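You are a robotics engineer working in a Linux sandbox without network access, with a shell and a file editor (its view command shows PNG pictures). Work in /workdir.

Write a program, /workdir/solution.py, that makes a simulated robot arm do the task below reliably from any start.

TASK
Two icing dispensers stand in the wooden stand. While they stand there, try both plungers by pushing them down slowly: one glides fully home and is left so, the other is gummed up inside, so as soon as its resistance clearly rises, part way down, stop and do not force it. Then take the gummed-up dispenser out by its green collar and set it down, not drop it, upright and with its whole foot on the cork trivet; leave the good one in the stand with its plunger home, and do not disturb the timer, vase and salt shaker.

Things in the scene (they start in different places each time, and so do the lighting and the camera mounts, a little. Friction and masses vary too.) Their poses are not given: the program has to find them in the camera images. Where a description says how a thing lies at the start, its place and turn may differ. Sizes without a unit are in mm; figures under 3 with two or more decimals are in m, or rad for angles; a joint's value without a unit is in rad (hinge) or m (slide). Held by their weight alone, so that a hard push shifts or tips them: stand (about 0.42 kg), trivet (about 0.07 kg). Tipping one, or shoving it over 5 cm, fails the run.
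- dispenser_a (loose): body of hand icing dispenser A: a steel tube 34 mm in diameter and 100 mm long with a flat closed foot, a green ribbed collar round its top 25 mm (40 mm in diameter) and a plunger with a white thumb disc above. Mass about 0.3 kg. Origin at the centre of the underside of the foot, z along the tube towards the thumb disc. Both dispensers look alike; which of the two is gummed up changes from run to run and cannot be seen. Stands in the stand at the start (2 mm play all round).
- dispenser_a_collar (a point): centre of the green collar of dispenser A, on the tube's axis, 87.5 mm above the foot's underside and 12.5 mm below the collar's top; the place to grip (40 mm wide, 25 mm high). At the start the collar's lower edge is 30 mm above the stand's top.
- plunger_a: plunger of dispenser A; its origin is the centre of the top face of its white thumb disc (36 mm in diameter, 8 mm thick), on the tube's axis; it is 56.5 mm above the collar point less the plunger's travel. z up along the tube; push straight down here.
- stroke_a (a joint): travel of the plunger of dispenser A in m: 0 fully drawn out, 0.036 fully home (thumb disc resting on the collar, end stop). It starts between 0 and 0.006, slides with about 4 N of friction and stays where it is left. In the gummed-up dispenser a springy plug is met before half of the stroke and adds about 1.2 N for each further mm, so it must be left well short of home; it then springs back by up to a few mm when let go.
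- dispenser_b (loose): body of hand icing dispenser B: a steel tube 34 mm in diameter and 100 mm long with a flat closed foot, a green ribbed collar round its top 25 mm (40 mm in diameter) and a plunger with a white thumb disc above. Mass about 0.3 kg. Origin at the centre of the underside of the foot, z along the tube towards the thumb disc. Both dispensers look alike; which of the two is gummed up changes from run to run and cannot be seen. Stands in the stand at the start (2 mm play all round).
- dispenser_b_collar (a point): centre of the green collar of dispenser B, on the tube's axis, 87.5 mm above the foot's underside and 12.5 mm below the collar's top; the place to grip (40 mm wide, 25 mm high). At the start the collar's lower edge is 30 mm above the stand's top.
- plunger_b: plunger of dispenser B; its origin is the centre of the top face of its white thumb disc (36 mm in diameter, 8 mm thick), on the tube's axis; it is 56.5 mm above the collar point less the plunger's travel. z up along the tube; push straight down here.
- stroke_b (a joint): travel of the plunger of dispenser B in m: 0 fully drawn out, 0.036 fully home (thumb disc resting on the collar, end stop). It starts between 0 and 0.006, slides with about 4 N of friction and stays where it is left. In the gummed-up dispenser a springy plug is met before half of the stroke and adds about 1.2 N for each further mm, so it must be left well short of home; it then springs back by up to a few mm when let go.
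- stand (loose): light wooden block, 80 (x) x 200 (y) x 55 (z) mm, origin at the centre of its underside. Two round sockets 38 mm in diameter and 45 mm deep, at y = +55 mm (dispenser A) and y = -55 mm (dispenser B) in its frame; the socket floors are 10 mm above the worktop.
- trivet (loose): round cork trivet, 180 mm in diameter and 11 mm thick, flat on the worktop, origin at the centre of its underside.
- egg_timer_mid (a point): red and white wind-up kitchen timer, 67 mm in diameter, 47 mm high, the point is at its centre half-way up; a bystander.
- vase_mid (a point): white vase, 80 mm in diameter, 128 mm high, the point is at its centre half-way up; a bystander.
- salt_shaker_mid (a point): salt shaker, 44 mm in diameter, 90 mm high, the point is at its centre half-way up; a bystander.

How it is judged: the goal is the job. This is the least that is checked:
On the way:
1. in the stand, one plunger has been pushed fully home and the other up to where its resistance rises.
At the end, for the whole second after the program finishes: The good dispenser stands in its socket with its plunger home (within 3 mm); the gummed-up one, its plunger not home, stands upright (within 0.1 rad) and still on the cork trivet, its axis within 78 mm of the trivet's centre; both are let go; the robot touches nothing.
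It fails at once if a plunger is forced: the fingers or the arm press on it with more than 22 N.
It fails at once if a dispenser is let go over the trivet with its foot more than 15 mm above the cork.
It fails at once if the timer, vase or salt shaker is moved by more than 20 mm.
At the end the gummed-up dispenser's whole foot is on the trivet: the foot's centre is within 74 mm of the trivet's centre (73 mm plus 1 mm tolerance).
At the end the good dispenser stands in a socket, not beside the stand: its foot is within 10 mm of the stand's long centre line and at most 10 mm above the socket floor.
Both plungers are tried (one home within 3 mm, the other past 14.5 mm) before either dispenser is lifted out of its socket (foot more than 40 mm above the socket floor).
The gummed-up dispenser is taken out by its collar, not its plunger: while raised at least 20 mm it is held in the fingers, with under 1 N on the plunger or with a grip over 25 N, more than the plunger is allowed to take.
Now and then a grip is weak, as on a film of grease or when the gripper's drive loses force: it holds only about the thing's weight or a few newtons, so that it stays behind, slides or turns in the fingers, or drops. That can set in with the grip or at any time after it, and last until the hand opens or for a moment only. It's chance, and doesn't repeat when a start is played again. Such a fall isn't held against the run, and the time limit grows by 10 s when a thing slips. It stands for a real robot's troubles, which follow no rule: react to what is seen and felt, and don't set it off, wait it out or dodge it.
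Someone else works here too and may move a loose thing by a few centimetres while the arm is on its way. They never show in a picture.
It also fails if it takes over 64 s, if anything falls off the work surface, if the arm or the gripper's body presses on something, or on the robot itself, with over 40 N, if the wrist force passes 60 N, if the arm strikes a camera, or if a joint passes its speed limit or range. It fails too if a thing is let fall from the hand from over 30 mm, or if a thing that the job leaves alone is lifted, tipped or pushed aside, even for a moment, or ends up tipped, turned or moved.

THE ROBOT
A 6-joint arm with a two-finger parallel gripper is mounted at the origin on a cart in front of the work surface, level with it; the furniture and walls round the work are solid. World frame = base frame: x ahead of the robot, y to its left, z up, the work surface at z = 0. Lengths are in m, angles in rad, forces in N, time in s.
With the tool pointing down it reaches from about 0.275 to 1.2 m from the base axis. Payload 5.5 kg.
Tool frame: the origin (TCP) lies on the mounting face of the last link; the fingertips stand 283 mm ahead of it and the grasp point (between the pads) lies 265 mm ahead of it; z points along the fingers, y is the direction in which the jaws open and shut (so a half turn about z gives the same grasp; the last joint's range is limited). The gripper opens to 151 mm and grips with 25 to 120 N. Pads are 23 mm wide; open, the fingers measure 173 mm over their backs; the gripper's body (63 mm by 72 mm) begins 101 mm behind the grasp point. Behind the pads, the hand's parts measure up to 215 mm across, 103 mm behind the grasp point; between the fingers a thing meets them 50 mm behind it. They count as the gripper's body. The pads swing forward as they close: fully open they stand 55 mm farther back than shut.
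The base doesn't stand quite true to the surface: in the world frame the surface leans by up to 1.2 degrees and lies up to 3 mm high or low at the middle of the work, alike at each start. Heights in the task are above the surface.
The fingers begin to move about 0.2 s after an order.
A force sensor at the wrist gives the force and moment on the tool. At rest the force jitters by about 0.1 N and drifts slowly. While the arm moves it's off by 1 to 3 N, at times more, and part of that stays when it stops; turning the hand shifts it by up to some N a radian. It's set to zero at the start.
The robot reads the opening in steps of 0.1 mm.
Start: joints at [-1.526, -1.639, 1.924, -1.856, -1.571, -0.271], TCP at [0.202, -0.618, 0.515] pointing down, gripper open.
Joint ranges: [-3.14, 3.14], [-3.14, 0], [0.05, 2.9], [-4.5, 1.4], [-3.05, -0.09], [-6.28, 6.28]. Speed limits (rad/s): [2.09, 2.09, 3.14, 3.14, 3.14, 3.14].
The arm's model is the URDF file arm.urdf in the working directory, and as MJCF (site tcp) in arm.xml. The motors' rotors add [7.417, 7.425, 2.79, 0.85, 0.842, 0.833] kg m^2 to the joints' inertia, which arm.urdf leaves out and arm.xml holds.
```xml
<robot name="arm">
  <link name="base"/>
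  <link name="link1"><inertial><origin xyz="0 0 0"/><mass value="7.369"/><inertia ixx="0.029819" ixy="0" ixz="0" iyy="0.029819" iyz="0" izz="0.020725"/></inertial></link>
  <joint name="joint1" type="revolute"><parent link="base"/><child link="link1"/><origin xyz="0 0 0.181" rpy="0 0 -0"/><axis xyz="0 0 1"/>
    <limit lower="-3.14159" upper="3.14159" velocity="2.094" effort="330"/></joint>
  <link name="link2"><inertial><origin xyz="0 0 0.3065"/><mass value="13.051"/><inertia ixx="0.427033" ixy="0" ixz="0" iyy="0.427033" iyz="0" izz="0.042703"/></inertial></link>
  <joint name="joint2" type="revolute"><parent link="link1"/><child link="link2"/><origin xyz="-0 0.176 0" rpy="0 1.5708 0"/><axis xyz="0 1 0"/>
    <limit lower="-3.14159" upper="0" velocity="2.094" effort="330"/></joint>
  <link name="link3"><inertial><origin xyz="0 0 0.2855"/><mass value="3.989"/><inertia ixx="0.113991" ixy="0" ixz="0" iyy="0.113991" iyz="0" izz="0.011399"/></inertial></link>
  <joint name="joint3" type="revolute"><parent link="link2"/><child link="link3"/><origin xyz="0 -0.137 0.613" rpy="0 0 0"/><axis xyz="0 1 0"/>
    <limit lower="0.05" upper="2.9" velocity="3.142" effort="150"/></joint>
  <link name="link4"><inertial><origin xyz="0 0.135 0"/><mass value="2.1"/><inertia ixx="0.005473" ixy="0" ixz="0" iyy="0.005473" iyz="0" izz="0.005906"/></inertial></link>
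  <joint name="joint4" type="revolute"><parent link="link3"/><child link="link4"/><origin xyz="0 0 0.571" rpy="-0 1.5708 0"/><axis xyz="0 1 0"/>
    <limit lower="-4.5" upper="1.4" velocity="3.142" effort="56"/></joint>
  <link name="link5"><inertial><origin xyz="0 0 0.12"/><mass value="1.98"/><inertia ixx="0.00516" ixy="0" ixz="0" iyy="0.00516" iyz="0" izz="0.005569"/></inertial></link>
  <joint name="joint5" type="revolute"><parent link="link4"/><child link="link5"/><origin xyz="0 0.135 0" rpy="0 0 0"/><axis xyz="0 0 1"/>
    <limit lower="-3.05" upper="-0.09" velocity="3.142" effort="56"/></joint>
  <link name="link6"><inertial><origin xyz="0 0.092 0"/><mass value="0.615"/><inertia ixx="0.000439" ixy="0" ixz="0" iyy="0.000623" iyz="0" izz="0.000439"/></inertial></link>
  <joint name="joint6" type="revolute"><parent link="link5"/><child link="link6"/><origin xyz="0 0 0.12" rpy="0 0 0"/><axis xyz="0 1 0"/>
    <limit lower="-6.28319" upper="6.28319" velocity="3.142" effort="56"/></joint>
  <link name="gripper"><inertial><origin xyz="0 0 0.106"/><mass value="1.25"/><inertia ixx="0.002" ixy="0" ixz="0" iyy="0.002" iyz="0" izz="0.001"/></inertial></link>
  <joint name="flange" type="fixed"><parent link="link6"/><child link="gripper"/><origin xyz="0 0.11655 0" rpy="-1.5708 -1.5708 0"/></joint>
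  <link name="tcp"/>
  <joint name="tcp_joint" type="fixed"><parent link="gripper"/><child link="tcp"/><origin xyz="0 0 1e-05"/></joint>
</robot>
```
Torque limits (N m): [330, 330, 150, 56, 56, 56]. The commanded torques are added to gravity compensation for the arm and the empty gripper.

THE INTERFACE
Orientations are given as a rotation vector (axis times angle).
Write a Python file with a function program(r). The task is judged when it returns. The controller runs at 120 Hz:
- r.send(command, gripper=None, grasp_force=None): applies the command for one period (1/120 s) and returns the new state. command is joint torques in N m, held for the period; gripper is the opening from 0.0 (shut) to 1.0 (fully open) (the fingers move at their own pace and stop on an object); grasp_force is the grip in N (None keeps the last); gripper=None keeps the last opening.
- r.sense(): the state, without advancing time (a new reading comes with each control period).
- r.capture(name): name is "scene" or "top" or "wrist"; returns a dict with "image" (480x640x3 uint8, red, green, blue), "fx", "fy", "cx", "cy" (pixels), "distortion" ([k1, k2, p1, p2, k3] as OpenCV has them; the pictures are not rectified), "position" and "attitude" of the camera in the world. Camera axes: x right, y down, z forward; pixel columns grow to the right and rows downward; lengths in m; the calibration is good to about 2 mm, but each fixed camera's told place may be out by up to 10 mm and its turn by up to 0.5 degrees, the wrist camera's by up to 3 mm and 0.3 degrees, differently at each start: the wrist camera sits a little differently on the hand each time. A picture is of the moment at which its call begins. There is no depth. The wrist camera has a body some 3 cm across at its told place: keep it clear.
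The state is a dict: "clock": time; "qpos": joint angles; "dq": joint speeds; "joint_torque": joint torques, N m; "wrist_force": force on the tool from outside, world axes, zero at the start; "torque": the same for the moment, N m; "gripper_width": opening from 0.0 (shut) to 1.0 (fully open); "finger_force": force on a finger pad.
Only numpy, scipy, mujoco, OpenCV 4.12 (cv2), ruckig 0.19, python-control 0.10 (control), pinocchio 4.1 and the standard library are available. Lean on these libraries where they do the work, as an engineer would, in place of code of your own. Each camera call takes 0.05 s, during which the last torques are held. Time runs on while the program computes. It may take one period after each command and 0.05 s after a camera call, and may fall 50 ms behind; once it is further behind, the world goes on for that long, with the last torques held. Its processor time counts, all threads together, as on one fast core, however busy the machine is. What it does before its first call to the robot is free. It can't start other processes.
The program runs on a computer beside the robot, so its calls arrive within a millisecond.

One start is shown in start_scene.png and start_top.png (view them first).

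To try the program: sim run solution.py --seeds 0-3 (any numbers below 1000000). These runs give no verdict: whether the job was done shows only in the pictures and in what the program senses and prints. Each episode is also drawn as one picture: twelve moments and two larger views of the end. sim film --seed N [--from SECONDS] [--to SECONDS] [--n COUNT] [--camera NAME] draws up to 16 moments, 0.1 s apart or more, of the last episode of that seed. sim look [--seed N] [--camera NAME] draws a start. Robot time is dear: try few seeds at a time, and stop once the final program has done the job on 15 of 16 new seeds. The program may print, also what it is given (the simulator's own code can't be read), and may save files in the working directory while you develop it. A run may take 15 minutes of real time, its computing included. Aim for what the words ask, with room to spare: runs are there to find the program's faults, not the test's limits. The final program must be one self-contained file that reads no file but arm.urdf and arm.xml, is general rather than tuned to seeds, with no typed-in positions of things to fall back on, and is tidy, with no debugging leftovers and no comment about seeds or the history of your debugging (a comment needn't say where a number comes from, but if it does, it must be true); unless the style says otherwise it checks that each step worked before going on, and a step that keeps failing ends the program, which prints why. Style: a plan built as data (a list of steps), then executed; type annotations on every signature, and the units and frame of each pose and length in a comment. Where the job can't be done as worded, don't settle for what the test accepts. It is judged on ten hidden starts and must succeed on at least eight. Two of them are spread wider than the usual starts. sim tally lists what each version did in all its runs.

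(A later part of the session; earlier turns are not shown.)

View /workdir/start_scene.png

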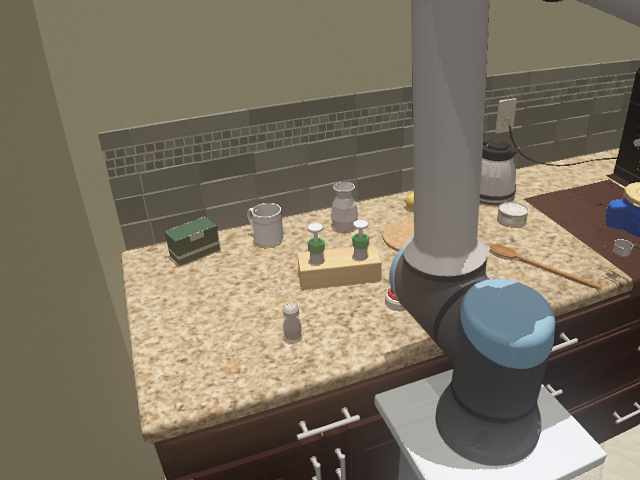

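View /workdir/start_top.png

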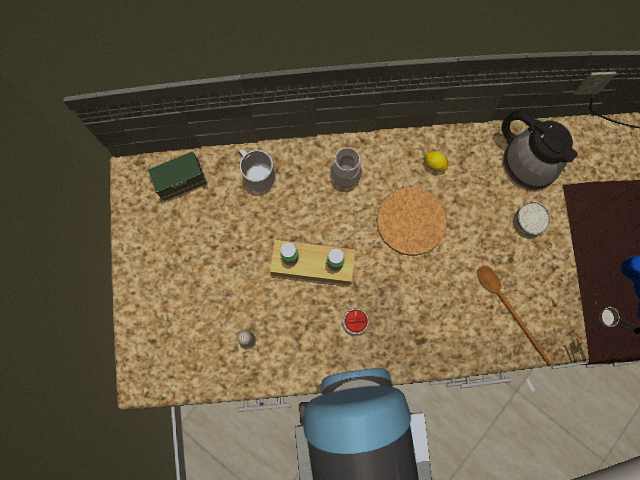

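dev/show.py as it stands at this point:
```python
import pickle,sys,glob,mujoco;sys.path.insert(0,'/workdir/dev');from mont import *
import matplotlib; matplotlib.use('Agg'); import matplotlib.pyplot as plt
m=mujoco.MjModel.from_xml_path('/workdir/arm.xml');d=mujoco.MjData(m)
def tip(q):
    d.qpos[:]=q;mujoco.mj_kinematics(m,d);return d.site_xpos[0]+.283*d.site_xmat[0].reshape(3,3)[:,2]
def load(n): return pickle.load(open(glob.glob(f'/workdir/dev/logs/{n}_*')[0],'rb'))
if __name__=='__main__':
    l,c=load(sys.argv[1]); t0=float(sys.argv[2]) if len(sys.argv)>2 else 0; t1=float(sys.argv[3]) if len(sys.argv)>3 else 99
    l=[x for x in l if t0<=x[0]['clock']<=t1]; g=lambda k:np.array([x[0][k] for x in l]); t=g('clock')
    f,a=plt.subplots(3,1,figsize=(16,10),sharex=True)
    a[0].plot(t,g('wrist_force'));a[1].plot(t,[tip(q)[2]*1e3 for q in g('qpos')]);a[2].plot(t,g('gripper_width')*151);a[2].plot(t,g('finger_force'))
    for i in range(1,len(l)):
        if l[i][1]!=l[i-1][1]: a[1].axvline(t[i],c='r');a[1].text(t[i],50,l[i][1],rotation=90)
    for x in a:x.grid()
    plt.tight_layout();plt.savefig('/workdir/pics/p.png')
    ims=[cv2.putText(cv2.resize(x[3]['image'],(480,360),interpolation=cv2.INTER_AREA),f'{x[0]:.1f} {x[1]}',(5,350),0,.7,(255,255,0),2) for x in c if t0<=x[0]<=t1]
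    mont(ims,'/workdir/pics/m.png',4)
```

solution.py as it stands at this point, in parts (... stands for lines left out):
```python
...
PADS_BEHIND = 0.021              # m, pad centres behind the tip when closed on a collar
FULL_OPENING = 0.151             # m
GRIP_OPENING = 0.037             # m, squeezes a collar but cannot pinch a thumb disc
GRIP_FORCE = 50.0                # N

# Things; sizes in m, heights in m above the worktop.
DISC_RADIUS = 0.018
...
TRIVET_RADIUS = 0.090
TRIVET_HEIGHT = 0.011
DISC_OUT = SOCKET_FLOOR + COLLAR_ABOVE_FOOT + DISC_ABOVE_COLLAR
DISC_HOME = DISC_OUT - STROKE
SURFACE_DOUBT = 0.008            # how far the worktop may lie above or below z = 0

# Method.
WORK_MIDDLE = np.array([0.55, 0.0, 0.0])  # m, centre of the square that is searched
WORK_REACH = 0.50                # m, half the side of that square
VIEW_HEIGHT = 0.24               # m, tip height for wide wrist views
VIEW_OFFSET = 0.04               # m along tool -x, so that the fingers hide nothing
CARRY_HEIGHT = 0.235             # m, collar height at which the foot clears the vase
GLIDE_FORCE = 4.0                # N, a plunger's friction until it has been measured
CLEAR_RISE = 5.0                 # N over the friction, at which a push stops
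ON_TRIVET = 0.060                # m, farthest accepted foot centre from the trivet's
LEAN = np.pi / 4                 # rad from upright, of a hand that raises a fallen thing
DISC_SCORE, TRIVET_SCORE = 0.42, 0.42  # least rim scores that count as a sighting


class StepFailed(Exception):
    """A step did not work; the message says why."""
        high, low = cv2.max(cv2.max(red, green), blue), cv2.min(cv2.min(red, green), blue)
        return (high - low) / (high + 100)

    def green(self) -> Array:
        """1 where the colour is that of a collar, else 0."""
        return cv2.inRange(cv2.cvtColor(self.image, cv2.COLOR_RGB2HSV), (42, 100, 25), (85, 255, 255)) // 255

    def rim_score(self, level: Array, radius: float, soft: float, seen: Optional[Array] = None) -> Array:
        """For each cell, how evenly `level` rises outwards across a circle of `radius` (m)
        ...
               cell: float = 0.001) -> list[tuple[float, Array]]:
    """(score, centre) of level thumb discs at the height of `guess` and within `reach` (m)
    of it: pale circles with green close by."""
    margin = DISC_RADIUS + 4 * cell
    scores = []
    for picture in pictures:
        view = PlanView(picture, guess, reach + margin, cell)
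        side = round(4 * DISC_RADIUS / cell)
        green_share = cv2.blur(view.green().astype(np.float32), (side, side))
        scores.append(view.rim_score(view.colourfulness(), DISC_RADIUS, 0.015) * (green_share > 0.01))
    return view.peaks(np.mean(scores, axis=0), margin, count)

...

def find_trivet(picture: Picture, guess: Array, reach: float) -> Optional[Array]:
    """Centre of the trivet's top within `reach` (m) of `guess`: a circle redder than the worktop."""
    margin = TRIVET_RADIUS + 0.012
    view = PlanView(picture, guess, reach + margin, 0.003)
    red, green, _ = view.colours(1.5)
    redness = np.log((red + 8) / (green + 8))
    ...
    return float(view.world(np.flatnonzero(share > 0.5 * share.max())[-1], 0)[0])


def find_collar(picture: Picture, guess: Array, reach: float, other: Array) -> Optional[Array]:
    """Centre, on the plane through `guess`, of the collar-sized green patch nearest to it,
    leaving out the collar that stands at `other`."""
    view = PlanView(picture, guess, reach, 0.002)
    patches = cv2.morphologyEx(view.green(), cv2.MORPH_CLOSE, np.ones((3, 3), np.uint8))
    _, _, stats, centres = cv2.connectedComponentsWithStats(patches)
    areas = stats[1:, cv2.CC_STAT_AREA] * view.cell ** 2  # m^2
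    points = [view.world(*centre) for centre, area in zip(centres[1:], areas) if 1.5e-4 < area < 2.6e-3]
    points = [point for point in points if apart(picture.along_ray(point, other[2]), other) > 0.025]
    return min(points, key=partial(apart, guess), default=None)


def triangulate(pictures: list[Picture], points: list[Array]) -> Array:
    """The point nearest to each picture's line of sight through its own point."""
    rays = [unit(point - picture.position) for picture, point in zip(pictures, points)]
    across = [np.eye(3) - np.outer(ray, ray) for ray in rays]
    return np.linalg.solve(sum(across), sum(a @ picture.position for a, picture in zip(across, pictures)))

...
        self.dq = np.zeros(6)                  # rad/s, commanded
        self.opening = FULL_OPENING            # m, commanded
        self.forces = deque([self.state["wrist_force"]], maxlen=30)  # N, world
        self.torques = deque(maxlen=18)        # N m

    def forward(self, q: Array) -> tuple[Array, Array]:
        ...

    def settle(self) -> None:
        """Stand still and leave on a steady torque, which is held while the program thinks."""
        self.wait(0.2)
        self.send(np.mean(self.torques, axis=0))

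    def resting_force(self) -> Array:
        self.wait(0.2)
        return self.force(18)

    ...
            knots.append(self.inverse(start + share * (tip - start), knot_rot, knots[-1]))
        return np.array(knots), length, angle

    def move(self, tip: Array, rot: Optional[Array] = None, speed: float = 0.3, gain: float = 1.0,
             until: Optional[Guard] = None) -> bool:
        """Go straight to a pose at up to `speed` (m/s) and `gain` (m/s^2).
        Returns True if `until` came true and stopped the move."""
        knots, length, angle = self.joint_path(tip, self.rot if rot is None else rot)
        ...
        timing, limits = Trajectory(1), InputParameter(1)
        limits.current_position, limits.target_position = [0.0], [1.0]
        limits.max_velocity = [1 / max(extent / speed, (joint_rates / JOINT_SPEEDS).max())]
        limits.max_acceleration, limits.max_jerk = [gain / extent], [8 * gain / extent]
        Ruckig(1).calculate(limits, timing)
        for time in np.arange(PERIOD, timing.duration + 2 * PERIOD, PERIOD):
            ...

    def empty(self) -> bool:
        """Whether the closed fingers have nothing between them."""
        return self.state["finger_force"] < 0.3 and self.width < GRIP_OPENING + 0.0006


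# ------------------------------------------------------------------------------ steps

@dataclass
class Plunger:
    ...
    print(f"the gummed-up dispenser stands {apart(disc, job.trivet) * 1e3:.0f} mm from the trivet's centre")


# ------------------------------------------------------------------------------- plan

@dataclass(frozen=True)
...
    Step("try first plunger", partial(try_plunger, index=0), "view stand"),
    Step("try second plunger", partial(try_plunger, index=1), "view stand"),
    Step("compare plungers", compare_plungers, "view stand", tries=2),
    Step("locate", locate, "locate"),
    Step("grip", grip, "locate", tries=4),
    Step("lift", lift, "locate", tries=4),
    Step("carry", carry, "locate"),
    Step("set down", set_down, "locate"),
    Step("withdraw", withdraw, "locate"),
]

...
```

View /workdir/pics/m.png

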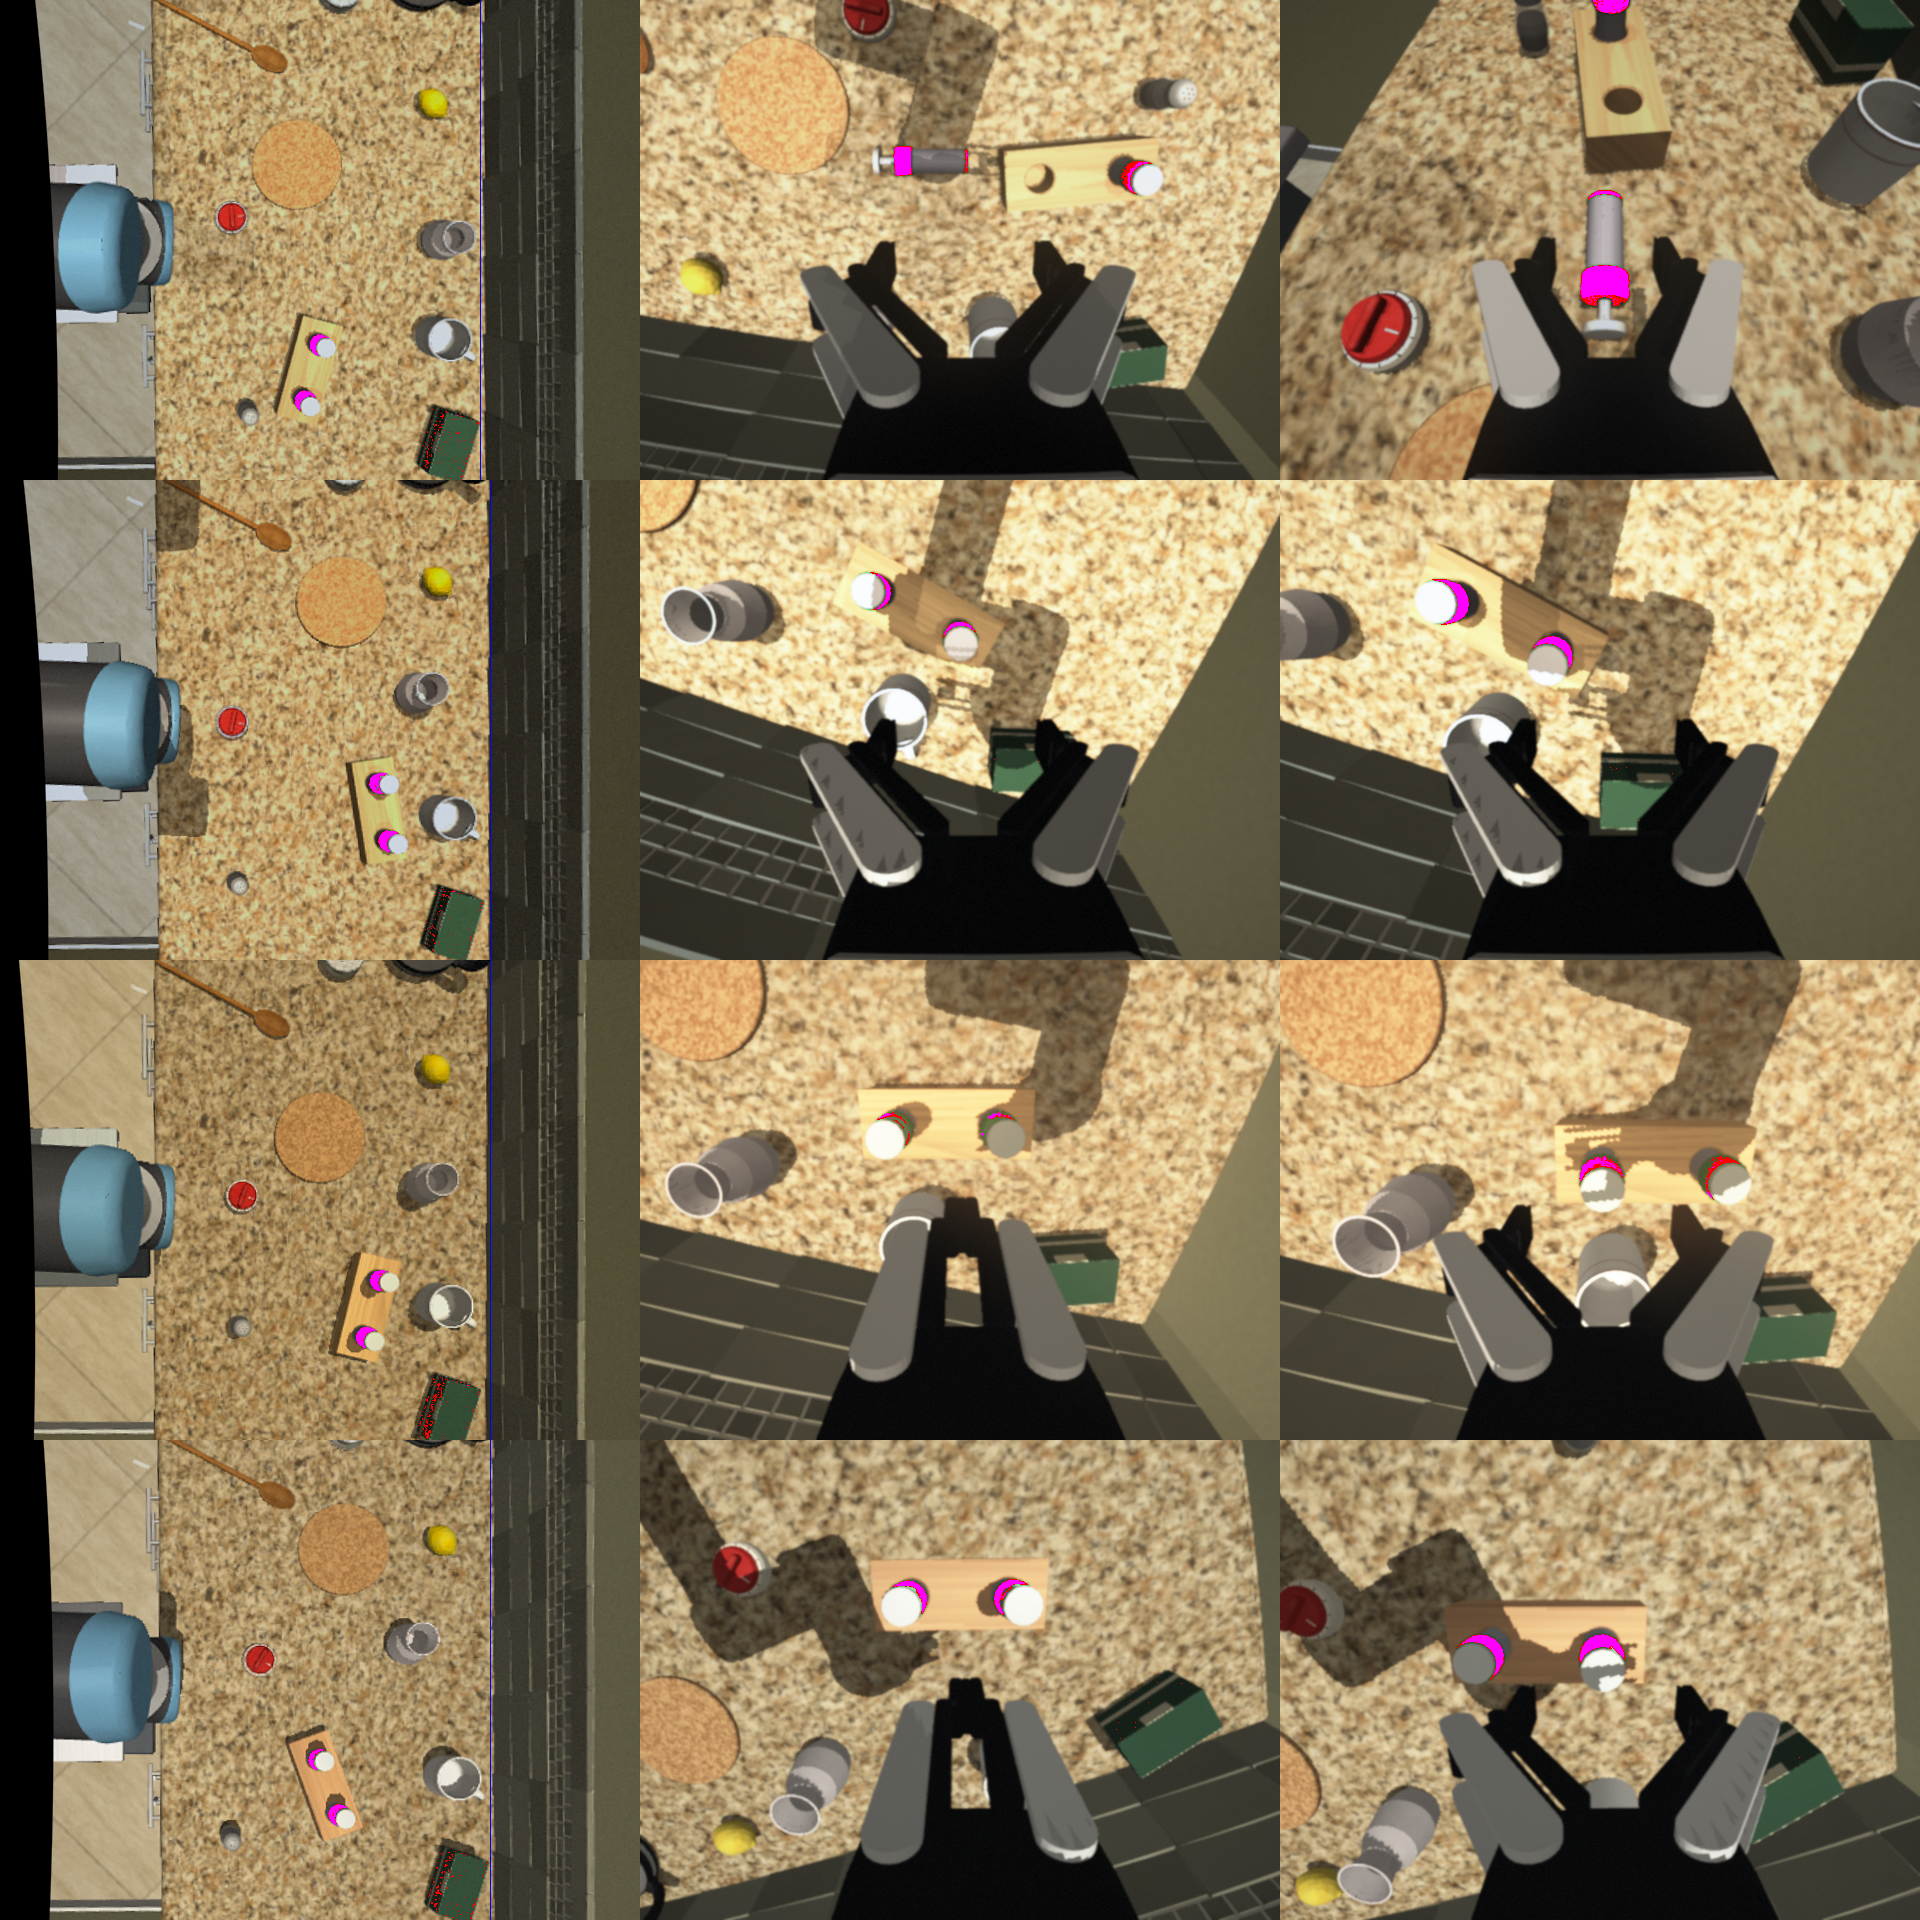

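```bash
cd /workdir; cp solution.py dev/v1.py; python3 - <<'E'
s=open('solution.py').read()
def rep(a,b):
    global s
    assert s.count(a)==1,(s.count(a),a); s=s.replace(a,b)
rep('''    def green(self) -> Array:
        """1 where the colour is that of a collar, else 0."""
        return cv2.inRange(cv2.cvtColor(self.image, cv2.COLOR_RGB2HSV), (42, 100, 25), (85, 255, 255)) // 255
''','''    def green(self, saturation: int) -> Array:
        """1 where the colour is green with at least this saturation (of 255), else 0."""
        hsv = cv2.cvtColor(self.image, cv2.COLOR_RGB2HSV)
        return cv2.inRange(hsv, (34, saturation, 35), (85, 255, 255)) // 255
''')
rep("view.green().astype(np.float32)","view.green(70).astype(np.float32)")
rep("(green_share > 0.01)","(green_share > 0.005)")
rep("    margin = DISC_RADIUS + 4 * cell\n","    margin = DISC_RADIUS + 4 * cell  # m\n")
rep("    margin = TRIVET_RADIUS + 0.012\n","    margin = TRIVET_RADIUS + 0.012  # m\n")
a=s.index("def find_collar("); b=s.index("def triangulate(")
s=s[:a]+'''def find_collar(picture: Picture, guess: Array, reach: float, other: Array) -> Optional[Array]:
    """Centre, on the level plane through `guess`, of the nearest collar-sized green patch within
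    `reach` (m), leaving out the collar that stands at `other` and the green band at a foot."""
    view = PlanView(picture, guess, reach, 0.002)
    mask = cv2.morphologyEx(view.green(102), cv2.MORPH_CLOSE, np.ones((3, 3), np.uint8))
    _, _, stats, centres = cv2.connectedComponentsWithStats(mask)
    areas = stats[1:, cv2.CC_STAT_AREA] * view.cell ** 2  # m^2
    patches = [(area, view.world(*centre)) for centre, area in zip(centres[1:], areas) if 1.2e-4 < area < 2.8e-3]
    patches = [patch for patch in patches if apart(picture.along_ray(patch[1], other[2]), other) > 0.03]
    if not patches:
        return None
    nearest = min((point for _, point in patches), key=partial(apart, guess))
    return max((patch for patch in patches if apart(patch[1], nearest) < 0.11), key=lambda patch: patch[0])[1]


'''+s[b:]
rep('''        self.wait(0.2)
        self.send(np.mean(self.torques, axis=0))''','''        self.wait(0.15)
        self.send(np.mean(self.torques, axis=0))''')
rep("deque(maxlen=18)        # N m","deque(maxlen=14)        # N m")
rep('''        self.wait(0.2)
        return self.force(18)''','''        self.wait(0.15)
        return self.force(14)''')
rep("gain: float = 1.0,","acceleration: float = 1.4,")
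rep("and `gain` (m/s^2)","and `acceleration` (m/s^2)")
rep("        limits.max_acceleration, limits.max_jerk = [gain / extent], [8 * gain / extent]","        limits.max_acceleration, limits.max_jerk = [acceleration / extent], [10 * acceleration / extent]")
rep("GRIP_FORCE = 50.0                # N\n","""WIDE_OPENING = 0.085             # m, to come down round a standing dispenser
NARROW_OPENING = 0.065           # m, round a lying one, and to let go
GRIP_FORCE = 50.0                # N
FIRM_GRIP = 30.0                 # N on a pad, below which a grip counts as weak
""")
rep('''        return self.state["finger_force"] < 0.3 and self.width < GRIP_OPENING + 0.0006
''','''        return self.state["finger_force"] < 0.3 and self.width < GRIP_OPENING + 0.0006

    def weak(self) -> bool:
        return self.state["finger_force"] < FIRM_GRIP
''')
a=s.index("# ------------------------------------------------------------------------------ steps"); b=s.index("# ------------------------------------------------------------------------------- plan")
s=s[:a]+'''# ------------------------------------------------------------------------------ state

@dataclass
class Plunger:
    disc: Array                      # m, world: centre of the thumb disc's top
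    touched: Optional[float] = None  # m, world z of the disc when first touched
    stopped: Optional[float] = None  # m, world z of the disc where its push ended


@dataclass
class Job:
    """What is known so far; `collar`, `axis` and `disc` are the gummed-up dispenser's."""
    arm: Arm
    plungers: list[Plunger] = field(default_factory=list)
    trivet: Optional[Array] = None          # m, world: centre of its top
    wall: float = 0.0                       # m, world x of the back wall
    floor: float = 0.0                      # m, world z of the worktop under the stand
    good_collar: Optional[Array] = None     # m, world: centre of the good one's collar
    collar: Optional[Array] = None          # m, world: centre of the collar
    axis: Optional[Array] = None            # world: direction from the foot to the disc
    disc_gap: float = 0.0                   # m along the axis, collar's centre to disc's top
    located: bool = False                   # whether collar and axis are fit to grip by
    lean_blocked: bool = False              # whether a leaning hand has just met something
    collar_in_hand: Optional[Array] = None  # m, tool axes, from the tip
    axis_in_hand: Optional[Array] = None    # tool axes
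    grip_pose: Optional[tuple[Array, Array]] = None  # hand pose (m, world) at the last grip
    empty_force: Optional[Array] = None     # N, world: wrist force just before that grip

    @property
    def upright(self) -> bool:
        return self.axis[2] > 0.9

    @property
    def disc(self) -> Array:
        """m, world: centre of the thumb disc's top."""
        return self.collar + self.disc_gap * self.axis

    def stand_rot(self) -> Array:
        """Hand straight down, jaws along the stand, camera on the robot's side."""
        first, second = (plunger.disc for plunger in self.plungers)
        return hand_rot(facing_robot(np.cross(second - first, UP), first))

    def see_plungers(self) -> None:
        """Update both thumb discs from the wrist camera."""
        picture = self.arm.look()
        first, second = self.plungers
        sightings = [find_discs([picture], plunger.disc, 0.08, 3) for plunger in self.plungers]  # m
        first.disc, second.disc = find_pair(*sightings, second.disc - first.disc)

    def see_disc(self, reach: float) -> None:
        """Update a standing dispenser's place from its thumb disc, sought within `reach` (m)."""
        score, disc = find_discs([self.arm.look()], self.disc, reach)[0]
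        if score < DISC_SCORE:
            raise StepFailed("the dispenser is not where it was")
        if abs(apart(self.collar, self.good_collar) - SOCKET_SPACING) < 0.008:  # m; they move with the stand
            self.good_collar = self.good_collar + flat(disc - self.disc)
        self.collar = disc - self.disc_gap * UP

    def see_trivet(self, picture: Picture) -> bool:
        """Update the trivet's place, if the picture shows it."""
        centre = find_trivet(picture, self.trivet, 0.08)  # m
        if centre is not None:
            self.trivet = centre
        return centre is not None

    def note_hold(self) -> None:
        """Update the dispenser's pose from the hand's, and fail if it has gone."""
        self.collar = self.arm.tip + self.arm.rot @ self.collar_in_hand
        self.axis = self.arm.rot @ self.axis_in_hand
        if self.arm.empty():
            raise StepFailed("the dispenser slipped out of the fingers")

    def measure_slide(self, picture: Picture) -> float:
        """See how far (m) a dispenser held by its top has slid down the fingers, and allow for it."""
        if self.axis_in_hand[2] > -0.9:
            return 0.0
        guesses = [self.disc - drop * UP for drop in np.arange(-0.003, 0.031, 0.003)]  # m, world
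        score, disc = sweep_disc([picture], guesses, 0.001)
        slide = self.disc[2] - disc[2] if score > 0.3 else 0.0
        self.collar_in_hand = self.collar_in_hand + slide * UP
        self.note_hold()
        return slide

    def move_collar(self, collar: Array, rot: Optional[Array] = None, speed: float = 0.22,
                    until: Optional[Guard] = None) -> None:
        """Carry the held collar gently to a point (m, world) at up to `speed` (m/s), unless
        `until` stops it; fails if the dispenser is lost or meets something."""
        arm = self.arm
        rot = arm.rot if rot is None else rot
        blocked = arm.pushed(15.0)
        stopped = arm.move(collar - rot @ self.collar_in_hand, rot, speed, 0.6,
                           lambda: arm.empty() or blocked() or (until is not None and until()))
        self.note_hold()
        if stopped:
            raise StepFailed("the grip has gone weak" if arm.weak() else "the dispenser met something")


def view_pose(point: Array, rot: Array, height: float) -> tuple[Array, Array]:
    """Hand pose, tip at `height` (m), from which the wrist camera sees `point` clear of the fingers."""
    return at_height(point, height) - VIEW_OFFSET * rot[:, 0], rot


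# --------------------------------------------------------------- steps: the plungers

def survey(job: Job) -> None:
    """Find the dispensers, the trivet and the wall from above."""
    picture = job.arm.look("top")
    discs = find_discs([picture], at_height(WORK_MIDDLE, DISC_START), WORK_REACH, 6, cell=0.002)
    job.plungers = [Plunger(disc) for disc in find_pair(discs, discs, np.array([0.0, 1.0, 0.0]))]
    job.trivet = find_trivet(picture, at_height(WORK_MIDDLE, TRIVET_HEIGHT), WORK_REACH)
    if job.trivet is None:
        raise StepFailed("the trivet is not seen")
    job.wall = find_wall(picture)


def view_stand(job: Job) -> None:
    """Bring the shut fingers over the stand and look at it."""
    arm = job.arm
    arm.opening = 0.0
    if arm.tip[2] < HOVER_HEIGHT:
        arm.move(at_height(arm.tip, HOVER_HEIGHT))
    middle = np.mean([plunger.disc for plunger in job.plungers], axis=0)  # m, world
    arm.move(*view_pose(middle, job.stand_rot(), VIEW_HEIGHT), speed=0.55)
    arm.set_opening(0.0)
    job.see_plungers()


def push_plunger(arm: Arm, plunger: Plunger) -> None:
    """Push slowly down until the force clearly rises over the plunger's friction, then back off."""
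    rest = arm.resting_force()
    strayed = arm.pushed(13.0)
    glide = []  # N, over the first mm of travel, before any plug

    def touches() -> bool:
        return (arm.force()[2] - rest[2] > GLIDE_FORCE / 2 and arm.state["finger_force"] > 0.3) or strayed()

    def resists() -> bool:
        push = arm.force(2)[2] - rest[2]
        if 0.0005 < plunger.touched - arm.tip[2] < 0.004:  # m
            glide.append(push)
        friction = np.clip(np.mean(glide), 3.0, 6.0) if len(glide) > 10 else GLIDE_FORCE
        return push > friction + CLEAR_RISE or strayed()

    def descend(z: float, speed: float, until: Guard) -> bool:
        return arm.tip[2] > z and arm.move(at_height(arm.tip, z), speed=speed, until=until)

    if plunger.touched is None:
        if not descend(DISC_START - SURFACE_DOUBT - 0.005, 0.018, touches):  # m, m/s
            raise StepFailed("the fingers found no thumb disc")
        plunger.touched = arm.tip[2]
    near_home = plunger.touched - STROKE + 0.008  # m, world z; a plunger starts up to 6 mm down
    stopped = descend(near_home, PUSH_SPEED, resists) or descend(near_home - 0.012, PUSH_SPEED / 2, resists)
    sideways = np.linalg.norm(flat(arm.force() - rest))
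    arm.relax()
    plunger.disc = arm.tip
    arm.move(at_height(arm.tip, HOVER_HEIGHT))
    if not stopped or sideways > 6.0:
        raise StepFailed("the fingers slid off the thumb disc")
    plunger.stopped = plunger.disc[2]


def try_plunger(job: Job, index: int) -> None:
    """Line the fingertips up on one thumb disc and push it, unless that has been done."""
    arm, plunger = job.arm, job.plungers[index]
    if plunger.stopped is not None:
        return
    arm.move(*view_pose(plunger.disc, job.stand_rot(), HOVER_HEIGHT))
    job.see_plungers()
    arm.move(at_height(plunger.disc, DISC_OUT + SURFACE_DOUBT + 0.002))  # m, just above any disc
    if find_discs([arm.look()], plunger.disc, 0.004)[0][0] < HIDDEN_DISC_SCORE:
        raise StepFailed("the thumb disc is no longer under the fingers")
    push_plunger(arm, plunger)


def compare_plungers(job: Job) -> None:
    """Tell the two apart: one must have gone home and the other have stopped well short."""
    good, gummed = sorted(job.plungers, key=lambda plunger: plunger.stopped)
    good_travel, gummed_travel = (plunger.touched - plunger.stopped for plunger in (good, gummed))  # m
    short = gummed.stopped - good.stopped  # m
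    print(f"one plunger went {good_travel * 1e3:.1f} mm; the other went {gummed_travel * 1e3:.1f} mm "
          f"and stopped {short * 1e3:.1f} mm higher")
    if good_travel < STROKE - 0.008 or not 0.006 < short < 0.023:  # m
        good.stopped = gummed.stopped = None
        raise StepFailed("the pushes do not show one good and one gummed-up plunger")
    job.floor = good.stopped - DISC_HOME
    collar_height = job.floor + SOCKET_FLOOR + COLLAR_ABOVE_FOOT  # m, world z
    job.good_collar = at_height(good.disc, collar_height)
    job.collar, job.axis, job.located = at_height(gummed.disc, collar_height), UP, True
    job.disc_gap = gummed.stopped + 0.001 - collar_height  # m; it springs back a little
    job.trivet = at_height(job.trivet, job.floor + TRIVET_HEIGHT)


# -------------------------------------------------------------- steps: after a slip

def put_back(job: Job) -> None:
    """If the hand is still closed after a failed step, return what it holds to where it was taken."""
    arm = job.arm
    if arm.opening != GRIP_OPENING:
        return
    if not arm.empty():
        tip, rot = job.grip_pose
        place = tip + rot @ job.collar_in_hand  # m, world: where the collar is with the hand back there
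        if apart(arm.tip, tip) > 0.003:  # m
            job.move_collar(at_height(job.collar, CARRY_HEIGHT))
            job.move_collar(at_height(place, CARRY_HEIGHT), rot)
        if arm.tip[2] > tip[2] + 0.085:  # m; a foot that has slid right down still clears the stand
            job.move_collar(place + 0.075 * UP, speed=0.15)
        arm.settle()
        borne = arm.pushed(8.0)
        arm.move(tip, speed=0.03, until=lambda: arm.empty() or borne())
        job.collar, job.axis = tip + rot @ TOP_GRIP, rot @ job.axis_in_hand
        job.located = job.upright and not arm.empty() and arm.tip[2] < tip[2] + 0.003  # m
    arm.set_opening(NARROW_OPENING)


def view_twice(arm: Arm, point: Array) -> list[Picture]:
    """Two wrist pictures of `point` (m, world) from either side."""
    tip, rot = view_pose(point, hand_rot(-flat(point)), VIEW_HEIGHT)
    ends = [tip + side * rot[:, 1] for side in (-0.055, 0.055)]  # m, world
    pictures = []
    for end in sorted(ends, key=partial(apart, arm.tip)):
        arm.move(end, rot, speed=0.5)
        pictures.append(arm.look())
    return pictures


def search(job: Job) -> tuple[list[Picture], list[Optional[Array]]]:
    """Two close pictures of the lost dispenser and its collar's patch (m, world) in each.
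    The search starts where it was last known and falls back on the top camera."""
    arm = job.arm
    guess = at_height(job.collar, STAND_HEIGHT)
    for _ in range(3):
        pictures = view_twice(arm, guess)
        patches = [find_collar(picture, guess, 0.25, job.good_collar) for picture in pictures]  # m
        seen = [patch for patch in patches if patch is not None]
        if seen and all(apart(patch, guess) < 0.08 for patch in seen):  # m
            return pictures, patches
        if not seen:
            arm.move(Rotation.from_rotvec(-0.9 * UP).apply(at_height(WORK_MIDDLE, VIEW_HEIGHT + 0.06)), speed=0.5)
            seen = [find_collar(arm.look("top"), guess, WORK_REACH, job.good_collar)]
            if seen[0] is None:
                break
        guess = min(seen, key=partial(apart, guess))
    raise StepFailed("the gummed-up dispenser is not seen")


def locate(job: Job) -> None:
    """If the dispenser's pose is in doubt, find it again, standing or lying."""
    arm = job.arm
    if job.located:
        return
    arm.move(at_height(arm.tip, max(arm.tip[2], VIEW_HEIGHT - 0.02)))  # m
    pictures, patches = search(job)
    picture, patch = next(pair for pair in zip(pictures, patches) if pair[1] is not None)
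    feet = np.r_[np.arange(-0.006, 0.019, 0.003), STAND_HEIGHT + np.array([-0.003, 0.0, 0.003])]  # m above floor
    guesses = [picture.along_ray(patch, job.floor + foot + COLLAR_ABOVE_FOOT) + job.disc_gap * UP for foot in feet]
    score, disc = sweep_disc(pictures, guesses, 0.025)
    if score > DISC_SCORE:
        job.collar, job.axis = disc - job.disc_gap * UP, UP
    elif any(patch is None for patch in patches):
        job.collar = patch
        raise StepFailed("the collar is partly hidden")
    else:
        collar = triangulate(pictures, patches)
        if collar[2] < STAND_HEIGHT:
            support = job.trivet[2] if apart(collar, job.trivet) < TRIVET_RADIUS else job.floor  # m, world z
            collar = np.mean([each.along_ray(collar, support + COLLAR_RADIUS) for each in pictures], axis=0)
        job.collar, job.axis = collar, find_lying_axis(pictures, collar)
    job.located = True
    print(f"dispenser found {'standing' if job.upright else 'lying'}, collar at {np.round(job.collar, 3)} m")


def leaning_rot(side: Array) -> Array:
    """A hand that leans towards the level direction `side`, with its camera on top."""
    return hand_rot(-side, -np.cos(LEAN) * UP - np.sin(LEAN) * side)


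def has_room(job: Job, collar: Array, side: Array) -> bool:
    """Whether a hand at `collar` (m, world) can lean towards `side` clear of the wall, the
    robot's base and the good dispenser."""
    fingers = leaning_rot(side)[:, 2]
    wrist = collar - 0.38 * fingers  # m, world: about where the wrist joints are
    hand = [collar - behind * fingers for behind in (0.05, 0.10, 0.15, 0.20)]  # m, world
    return (wrist[0] < job.wall - 0.15 and abs(wrist[1]) < WORK_REACH and np.linalg.norm(flat(wrist)) > 0.36
            and all(np.linalg.norm(point - job.good_collar) > 0.11 for point in hand))


def choose_rot(arm: Arm, tip: Array, rots: list[Array]) -> Array:
    """Of several hand attitudes at `tip` (m, world), the reachable one nearest to the present one."""
    present = arm.rot
    for rot in sorted(rots, key=lambda rot: -np.trace(rot @ present.T)):
        try:
            arm.joint_path(tip, rot)
        except StepFailed:
            continue
        return rot
    raise StepFailed("there is no room for the hand")


def reach_lying(job: Job) -> None:
    """Put the open fingers round a lying dispenser's collar: leaning over its plunger, so that
    it can be stood up, or, without room for that, from above, so that it can be laid elsewhere."""
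    arm = job.arm
    lean = not job.lean_blocked and has_room(job, job.collar, job.axis)
    above = at_height(job.collar, HOVER_HEIGHT + 0.02)  # m, world
    rot = choose_rot(arm, above, [leaning_rot(job.axis)] if lean else [hand_rot(job.axis), hand_rot(-job.axis)])
    job.collar_in_hand, job.axis_in_hand = SIDE_GRIP, rot.T @ job.axis
    arm.opening = NARROW_OPENING
    arm.move(above, rot, speed=0.45)
    arm.settle()
    job.lean_blocked = lean
    if arm.move(job.collar - rot @ SIDE_GRIP + 0.05 * UP, speed=0.12, until=arm.pushed(7.0)):  # m, m/s, N
        raise StepFailed("the hand met something on the way down")
    seen = find_collar(arm.look(), job.collar, 0.06, job.good_collar)
    if seen is None or apart(seen, job.collar) > 0.025:  # m
        job.lean_blocked = False
        raise StepFailed("the dispenser has rolled on")
    job.collar = job.collar + rot[:, 1] * (rot[:, 1] @ (seen - job.collar))
    tip = job.collar - rot @ SIDE_GRIP  # m, world
    arm.move(at_height(tip, arm.tip[2]), speed=0.1)
    if arm.move(tip, speed=0.04, until=arm.pushed(5.0)):
        if arm.tip[2] > tip[2] + 0.008:  # m
            raise StepFailed("the fingers met something on the way down")
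        arm.move(arm.tip + 0.005 * UP)  # m, room for the pads to swing forward
    job.lean_blocked = False


# ------------------------------------------------------------- steps: the transfer

def reach_standing(job: Job) -> None:
    """Put the open fingers round the collar from above, checking its place on the way down."""
    arm = job.arm
    job.collar_in_hand, job.axis_in_hand = TOP_GRIP, -UP
    grip_height = job.collar[2] + TOP_GRIP[2]  # m, world z of the tip
    if arm.tip[2] > job.disc[2]:
        to_good = flat(job.good_collar - job.collar)  # m; the jaws open across it if it is very near
        side = to_good if np.linalg.norm(to_good) < 0.10 else np.cross(to_good, UP)
        side = side if np.linalg.norm(to_good) < 0.15 else job.collar
        arm.opening = WIDE_OPENING
        above = at_height(job.collar, max(HOVER_HEIGHT, job.disc[2] + 0.03))  # m, world
        arm.move(above, hand_rot(facing_robot(side, job.collar)))
        arm.set_opening(WIDE_OPENING)
        for height in (job.disc[2] + 0.002, grip_height):  # m, world z of the tip
            job.see_disc(0.05)
            if apart(arm.tip, job.collar) > 0.003:  # m
                arm.move(at_height(job.collar, arm.tip[2]), speed=0.1, until=arm.pushed(6.0))
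            if arm.move(at_height(job.collar, height), speed=0.06, until=arm.pushed(5.0)):
                raise StepFailed("the fingers met something on the way down")
    job.see_disc(0.012)
    arm.move(at_height(job.collar, grip_height), speed=0.05)


def grip(job: Job) -> None:
    """Close the fingers on the collar, giving way to the forces that this sets up."""
    arm = job.arm
    job.located = False
    (reach_standing if job.upright else reach_lying)(job)
    job.empty_force = arm.resting_force()
    tip, rot = arm.forward(arm.q)
    closing = 0.5 + (arm.width - GRIP_OPENING) / 0.15  # s, with the fingers at 0.15 m/s
    arm.opening = GRIP_OPENING
    for _ in range(round(closing / PERIOD)):
        push = arm.force() - job.empty_force
        if np.linalg.norm(push) > 1.5:
            tip = tip + np.clip(0.001 * push, -0.01, 0.01) * PERIOD  # gives 1 mm/s for each N
        arm.track(arm.inverse(tip, rot, arm.q))
    arm.brake()
    job.grip_pose = arm.forward(arm.q)
    if arm.weak() or abs(arm.width - 2 * COLLAR_RADIUS) > 0.004:  # m
        raise StepFailed("the fingers have no firm hold on the collar")


def lift(job: Job) -> None:
    """Raise the dispenser a little and then to carrying height, checking each time that it came along."""
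    arm = job.arm
    for height, speed in ((job.collar[2] + 0.02, 0.06), (CARRY_HEIGHT, 0.22)):  # m, m/s
        job.move_collar(at_height(job.collar, height), speed=speed, until=arm.weak)
        slide = job.measure_slide(arm.look())
        weight = (job.empty_force - arm.force(12))[2]
        if slide > 0.005 or (slide > 0.002 and weight < 1.0):  # m, N
            raise StepFailed(f"the grip is weak: {slide * 1e3:.0f} mm of slide, {weight:.1f} N carried")


def carry(job: Job) -> None:
    """Take the dispenser over the trivet: upright if the grip allows, or else lying with its
    plunger towards a side to which the hand has room to lean."""
    over = at_height(job.trivet, CARRY_HEIGHT)  # m, world
    rot = job.arm.rot
    if not job.upright:
        sides = [np.array([np.cos(angle), np.sin(angle), 0.0]) for angle in np.radians(np.arange(0, 360, 15))]
        if job.axis_in_hand[2] < -0.3:
            rots = [hand_rot(side, -np.sin(LEAN) * UP - np.cos(LEAN) * side) for side in sides
                    if has_room(job, job.trivet + COLLAR_ABOVE_FOOT * UP, side)]
        else:
            places = [job.trivet + 0.05 * shift for shift in sides[::6]]  # m, world: where it may come to lie
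            rots = [hand_rot(side * np.sign(job.axis_in_hand[0])) for side in sides
                    if all(has_room(job, place, side) for place in places)]
        rot = choose_rot(job.arm, over, rots)
    job.move_collar(over, rot, speed=0.22 if job.upright else 0.35)


def set_down(job: Job) -> None:
    """Lower the dispenser onto the middle of the trivet, following the trivet if it is moved,
    and let go only once the cork bears its weight."""
    arm = job.arm
    resting = COLLAR_ABOVE_FOOT * UP if job.upright else COLLAR_RADIUS * UP + 0.02 * job.axis  # m, cork to collar
    for _ in range(3):
        picture = arm.look()
        job.measure_slide(picture)
        job.see_trivet(picture)
        above = job.trivet + resting + SLOW_DROP * UP  # m, world
        if apart(above, job.collar) < 0.015 and abs(above[2] - job.collar[2]) < 0.005:  # m
            break
        if apart(above, job.collar) > 0.04:  # m
            job.move_collar(at_height(above, max(above[2], job.collar[2])))
        job.move_collar(above, speed=0.15)
    hanging = arm.resting_force()[2]  # N
    lowest = arm.tip - (SLOW_DROP + 2 * SURFACE_DOUBT) * UP  # m, world
    for _ in range(4):
        arm.move(lowest, speed=0.02, until=lambda: arm.empty() or arm.force()[2] > hanging + 2.5)
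        borne = arm.resting_force()[2] > hanging + 2.0
        job.note_hold()
        if borne:
            arm.set_opening(NARROW_OPENING)
            return
    raise StepFailed("nothing bears the dispenser")


def withdraw(job: Job) -> None:
    """Draw the open fingers away, and check that the dispenser stands well inside the trivet."""
    arm = job.arm
    if not job.upright:
        raise StepFailed("the dispenser lies on the trivet and has still to be stood up")
    arm.move(arm.tip - 0.075 * arm.rot[:, 2], speed=0.2)  # m, until the pads are past the disc
    rot = arm.rot
    if rot[2, 2] > -0.99:
        arm.move(at_height(arm.tip, VIEW_HEIGHT))
        rot = hand_rot(rot[:, 0])
    arm.move(*view_pose(job.collar, rot, VIEW_HEIGHT), speed=0.4)
    picture = arm.look()
    standing = at_height(job.collar, job.trivet[2] + COLLAR_ABOVE_FOOT + job.disc_gap)  # m, world: its disc
    score, disc = sweep_disc([picture], [standing + rise * UP for rise in (-0.008, 0.0, 0.008)], 0.04)
    if score < DISC_SCORE or not job.see_trivet(picture):
        raise StepFailed("the dispenser is not seen standing on the trivet")
    if apart(disc, job.trivet) > ON_TRIVET:
        raise StepFailed("the dispenser stands too near the trivet's edge")
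    print(f"the gummed-up dispenser stands {apart(disc, job.trivet) * 1e3:.0f} mm from the trivet's centre")


'''+s[b:]
rep('''    Step("locate", locate, "locate"),
    Step("grip", grip, "locate", tries=4),
    Step("lift", lift, "locate", tries=4),
    Step("carry", carry, "locate"),
    Step("set down", set_down, "locate"),
''','''    Step("put back", put_back, "put back"),
    Step("locate", locate, "locate"),
    Step("grip", grip, "put back", tries=4),
    Step("lift", lift, "put back", tries=4),
    Step("carry", carry, "put back"),
    Step("set down", set_down, "put back"),
''')
rep("DISC_HOME = DISC_OUT - STROKE\n","DISC_START = DISC_OUT - 0.003    # middle of the range in which a disc starts\nDISC_HOME = DISC_OUT - STROKE\n")
rep("VIEW_OFFSET = 0.04 ","HOVER_HEIGHT = 0.175             # m, tip height that clears the discs and the vase\nVIEW_OFFSET = 0.04 ")
rep("GLIDE_FORCE = 4.0 ","""SLOW_DROP = 0.035                # m, last stretch above the cork, felt out slowly
TOP_GRIP = (0.004 - PADS_BEHIND) * UP   # m, tool axes: tip to a standing collar's centre
SIDE_GRIP = (0.009 - PADS_BEHIND) * UP  # m, tool axes: tip to a lying collar's centre
PUSH_SPEED = 0.012               # m/s, halved near the end stop
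GLIDE_FORCE = 4.0 """)
rep("that count as a sighting\n","that count as a sighting\nHIDDEN_DISC_SCORE = 0.25         # the same for a disc partly behind the fingertips\n")
open('solution.py','w').write(s)
E
cat > dev/a6.py <<'E'
import sys,glob,os;sys.path[:0]=['dev','.'];from show import *
from solution import *
# offline: replay the looks of the saved runs and list scores
for fn in sorted(glob.glob('dev/logs/*.pkl')):
    l,c=pickle.load(open(fn,'rb'))
    top=Picture(c[0][3]); d=find_discs([top],at_height(WORK_MIDDLE,DISC_START),WORK_REACH,6,cell=.002); P=find_pair(d,d,np.array([0,1.,0]))
    out=[round(x[0],2) for x in d[:4]]
    w=[x for x in c if x[1].startswith(('view','try'))]
    S=[find_discs([Picture(w[0][3])],p,.08,3) for p in P]; P=find_pair(*S,P[1]-P[0])
    print(os.path.basename(fn),out,[round(s[0][0],2) for s in S],'hidden',[round(find_discs([Picture(w[k][3])],P[i],.004)[0][0],2) for i,k in((0,2),(1,4))],
      'shifted',max(round(find_discs([Picture(w[k][3])],P[i]+.016*np.array([np.cos(a),np.sin(a),0]),.004)[0][0],2) for i,k in((0,2),(1,4)) for a in range(6)))
E
python3 dev/a6.py
```

```text
0_1292.pkl [0.75, 0.74, 0.43, 0.39] [0.74, 0.63] hidden [0.45, 0.45] shifted 0.23
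1358_.pkl [0.74, 0.73, 0.42, 0.4] [0.74, 0.76] hidden [0.45, 0.48] shifted 0.2
1359_.pkl [0.76, 0.75, 0.37, 0.36] [0.74, 0.78] hidden [0.51, 0.53] shifted 0.2
1360_.pkl [0.78, 0.78, 0.38, 0.36] [0.72, 0.69] hidden [0.5, 0.48] shifted 0.24
1361_.pkl [0.75, 0.74, 0.43, 0.38] [0.71, 0.77] hidden [0.45, 0.45] shifted 0.16
1396_.pkl [0.78, 0.77, 0.39, 0.38] [0.75, 0.74] hidden [0.53, 0.52] shifted 0.38
1399_.pkl [0.72, 0.72, 0.63, 0.43] [0.71, 0.77] hidden [0.5, 0.51] shifted 0.28
1482_.pkl [0.75, 0.74, 0.43, 0.38] [0.71, 0.76] hidden [0.44, 0.46] shifted 0.16
1483_.pkl [0.74, 0.73, 0.42, 0.4] [0.73, 0.75] hidden [0.46, 0.47] shifted 0.19
1_1291.pkl [0.79, 0.78, 0.4, 0.38] [0.78, 0.75] hidden [0.55, 0.54] shifted 0.29
```

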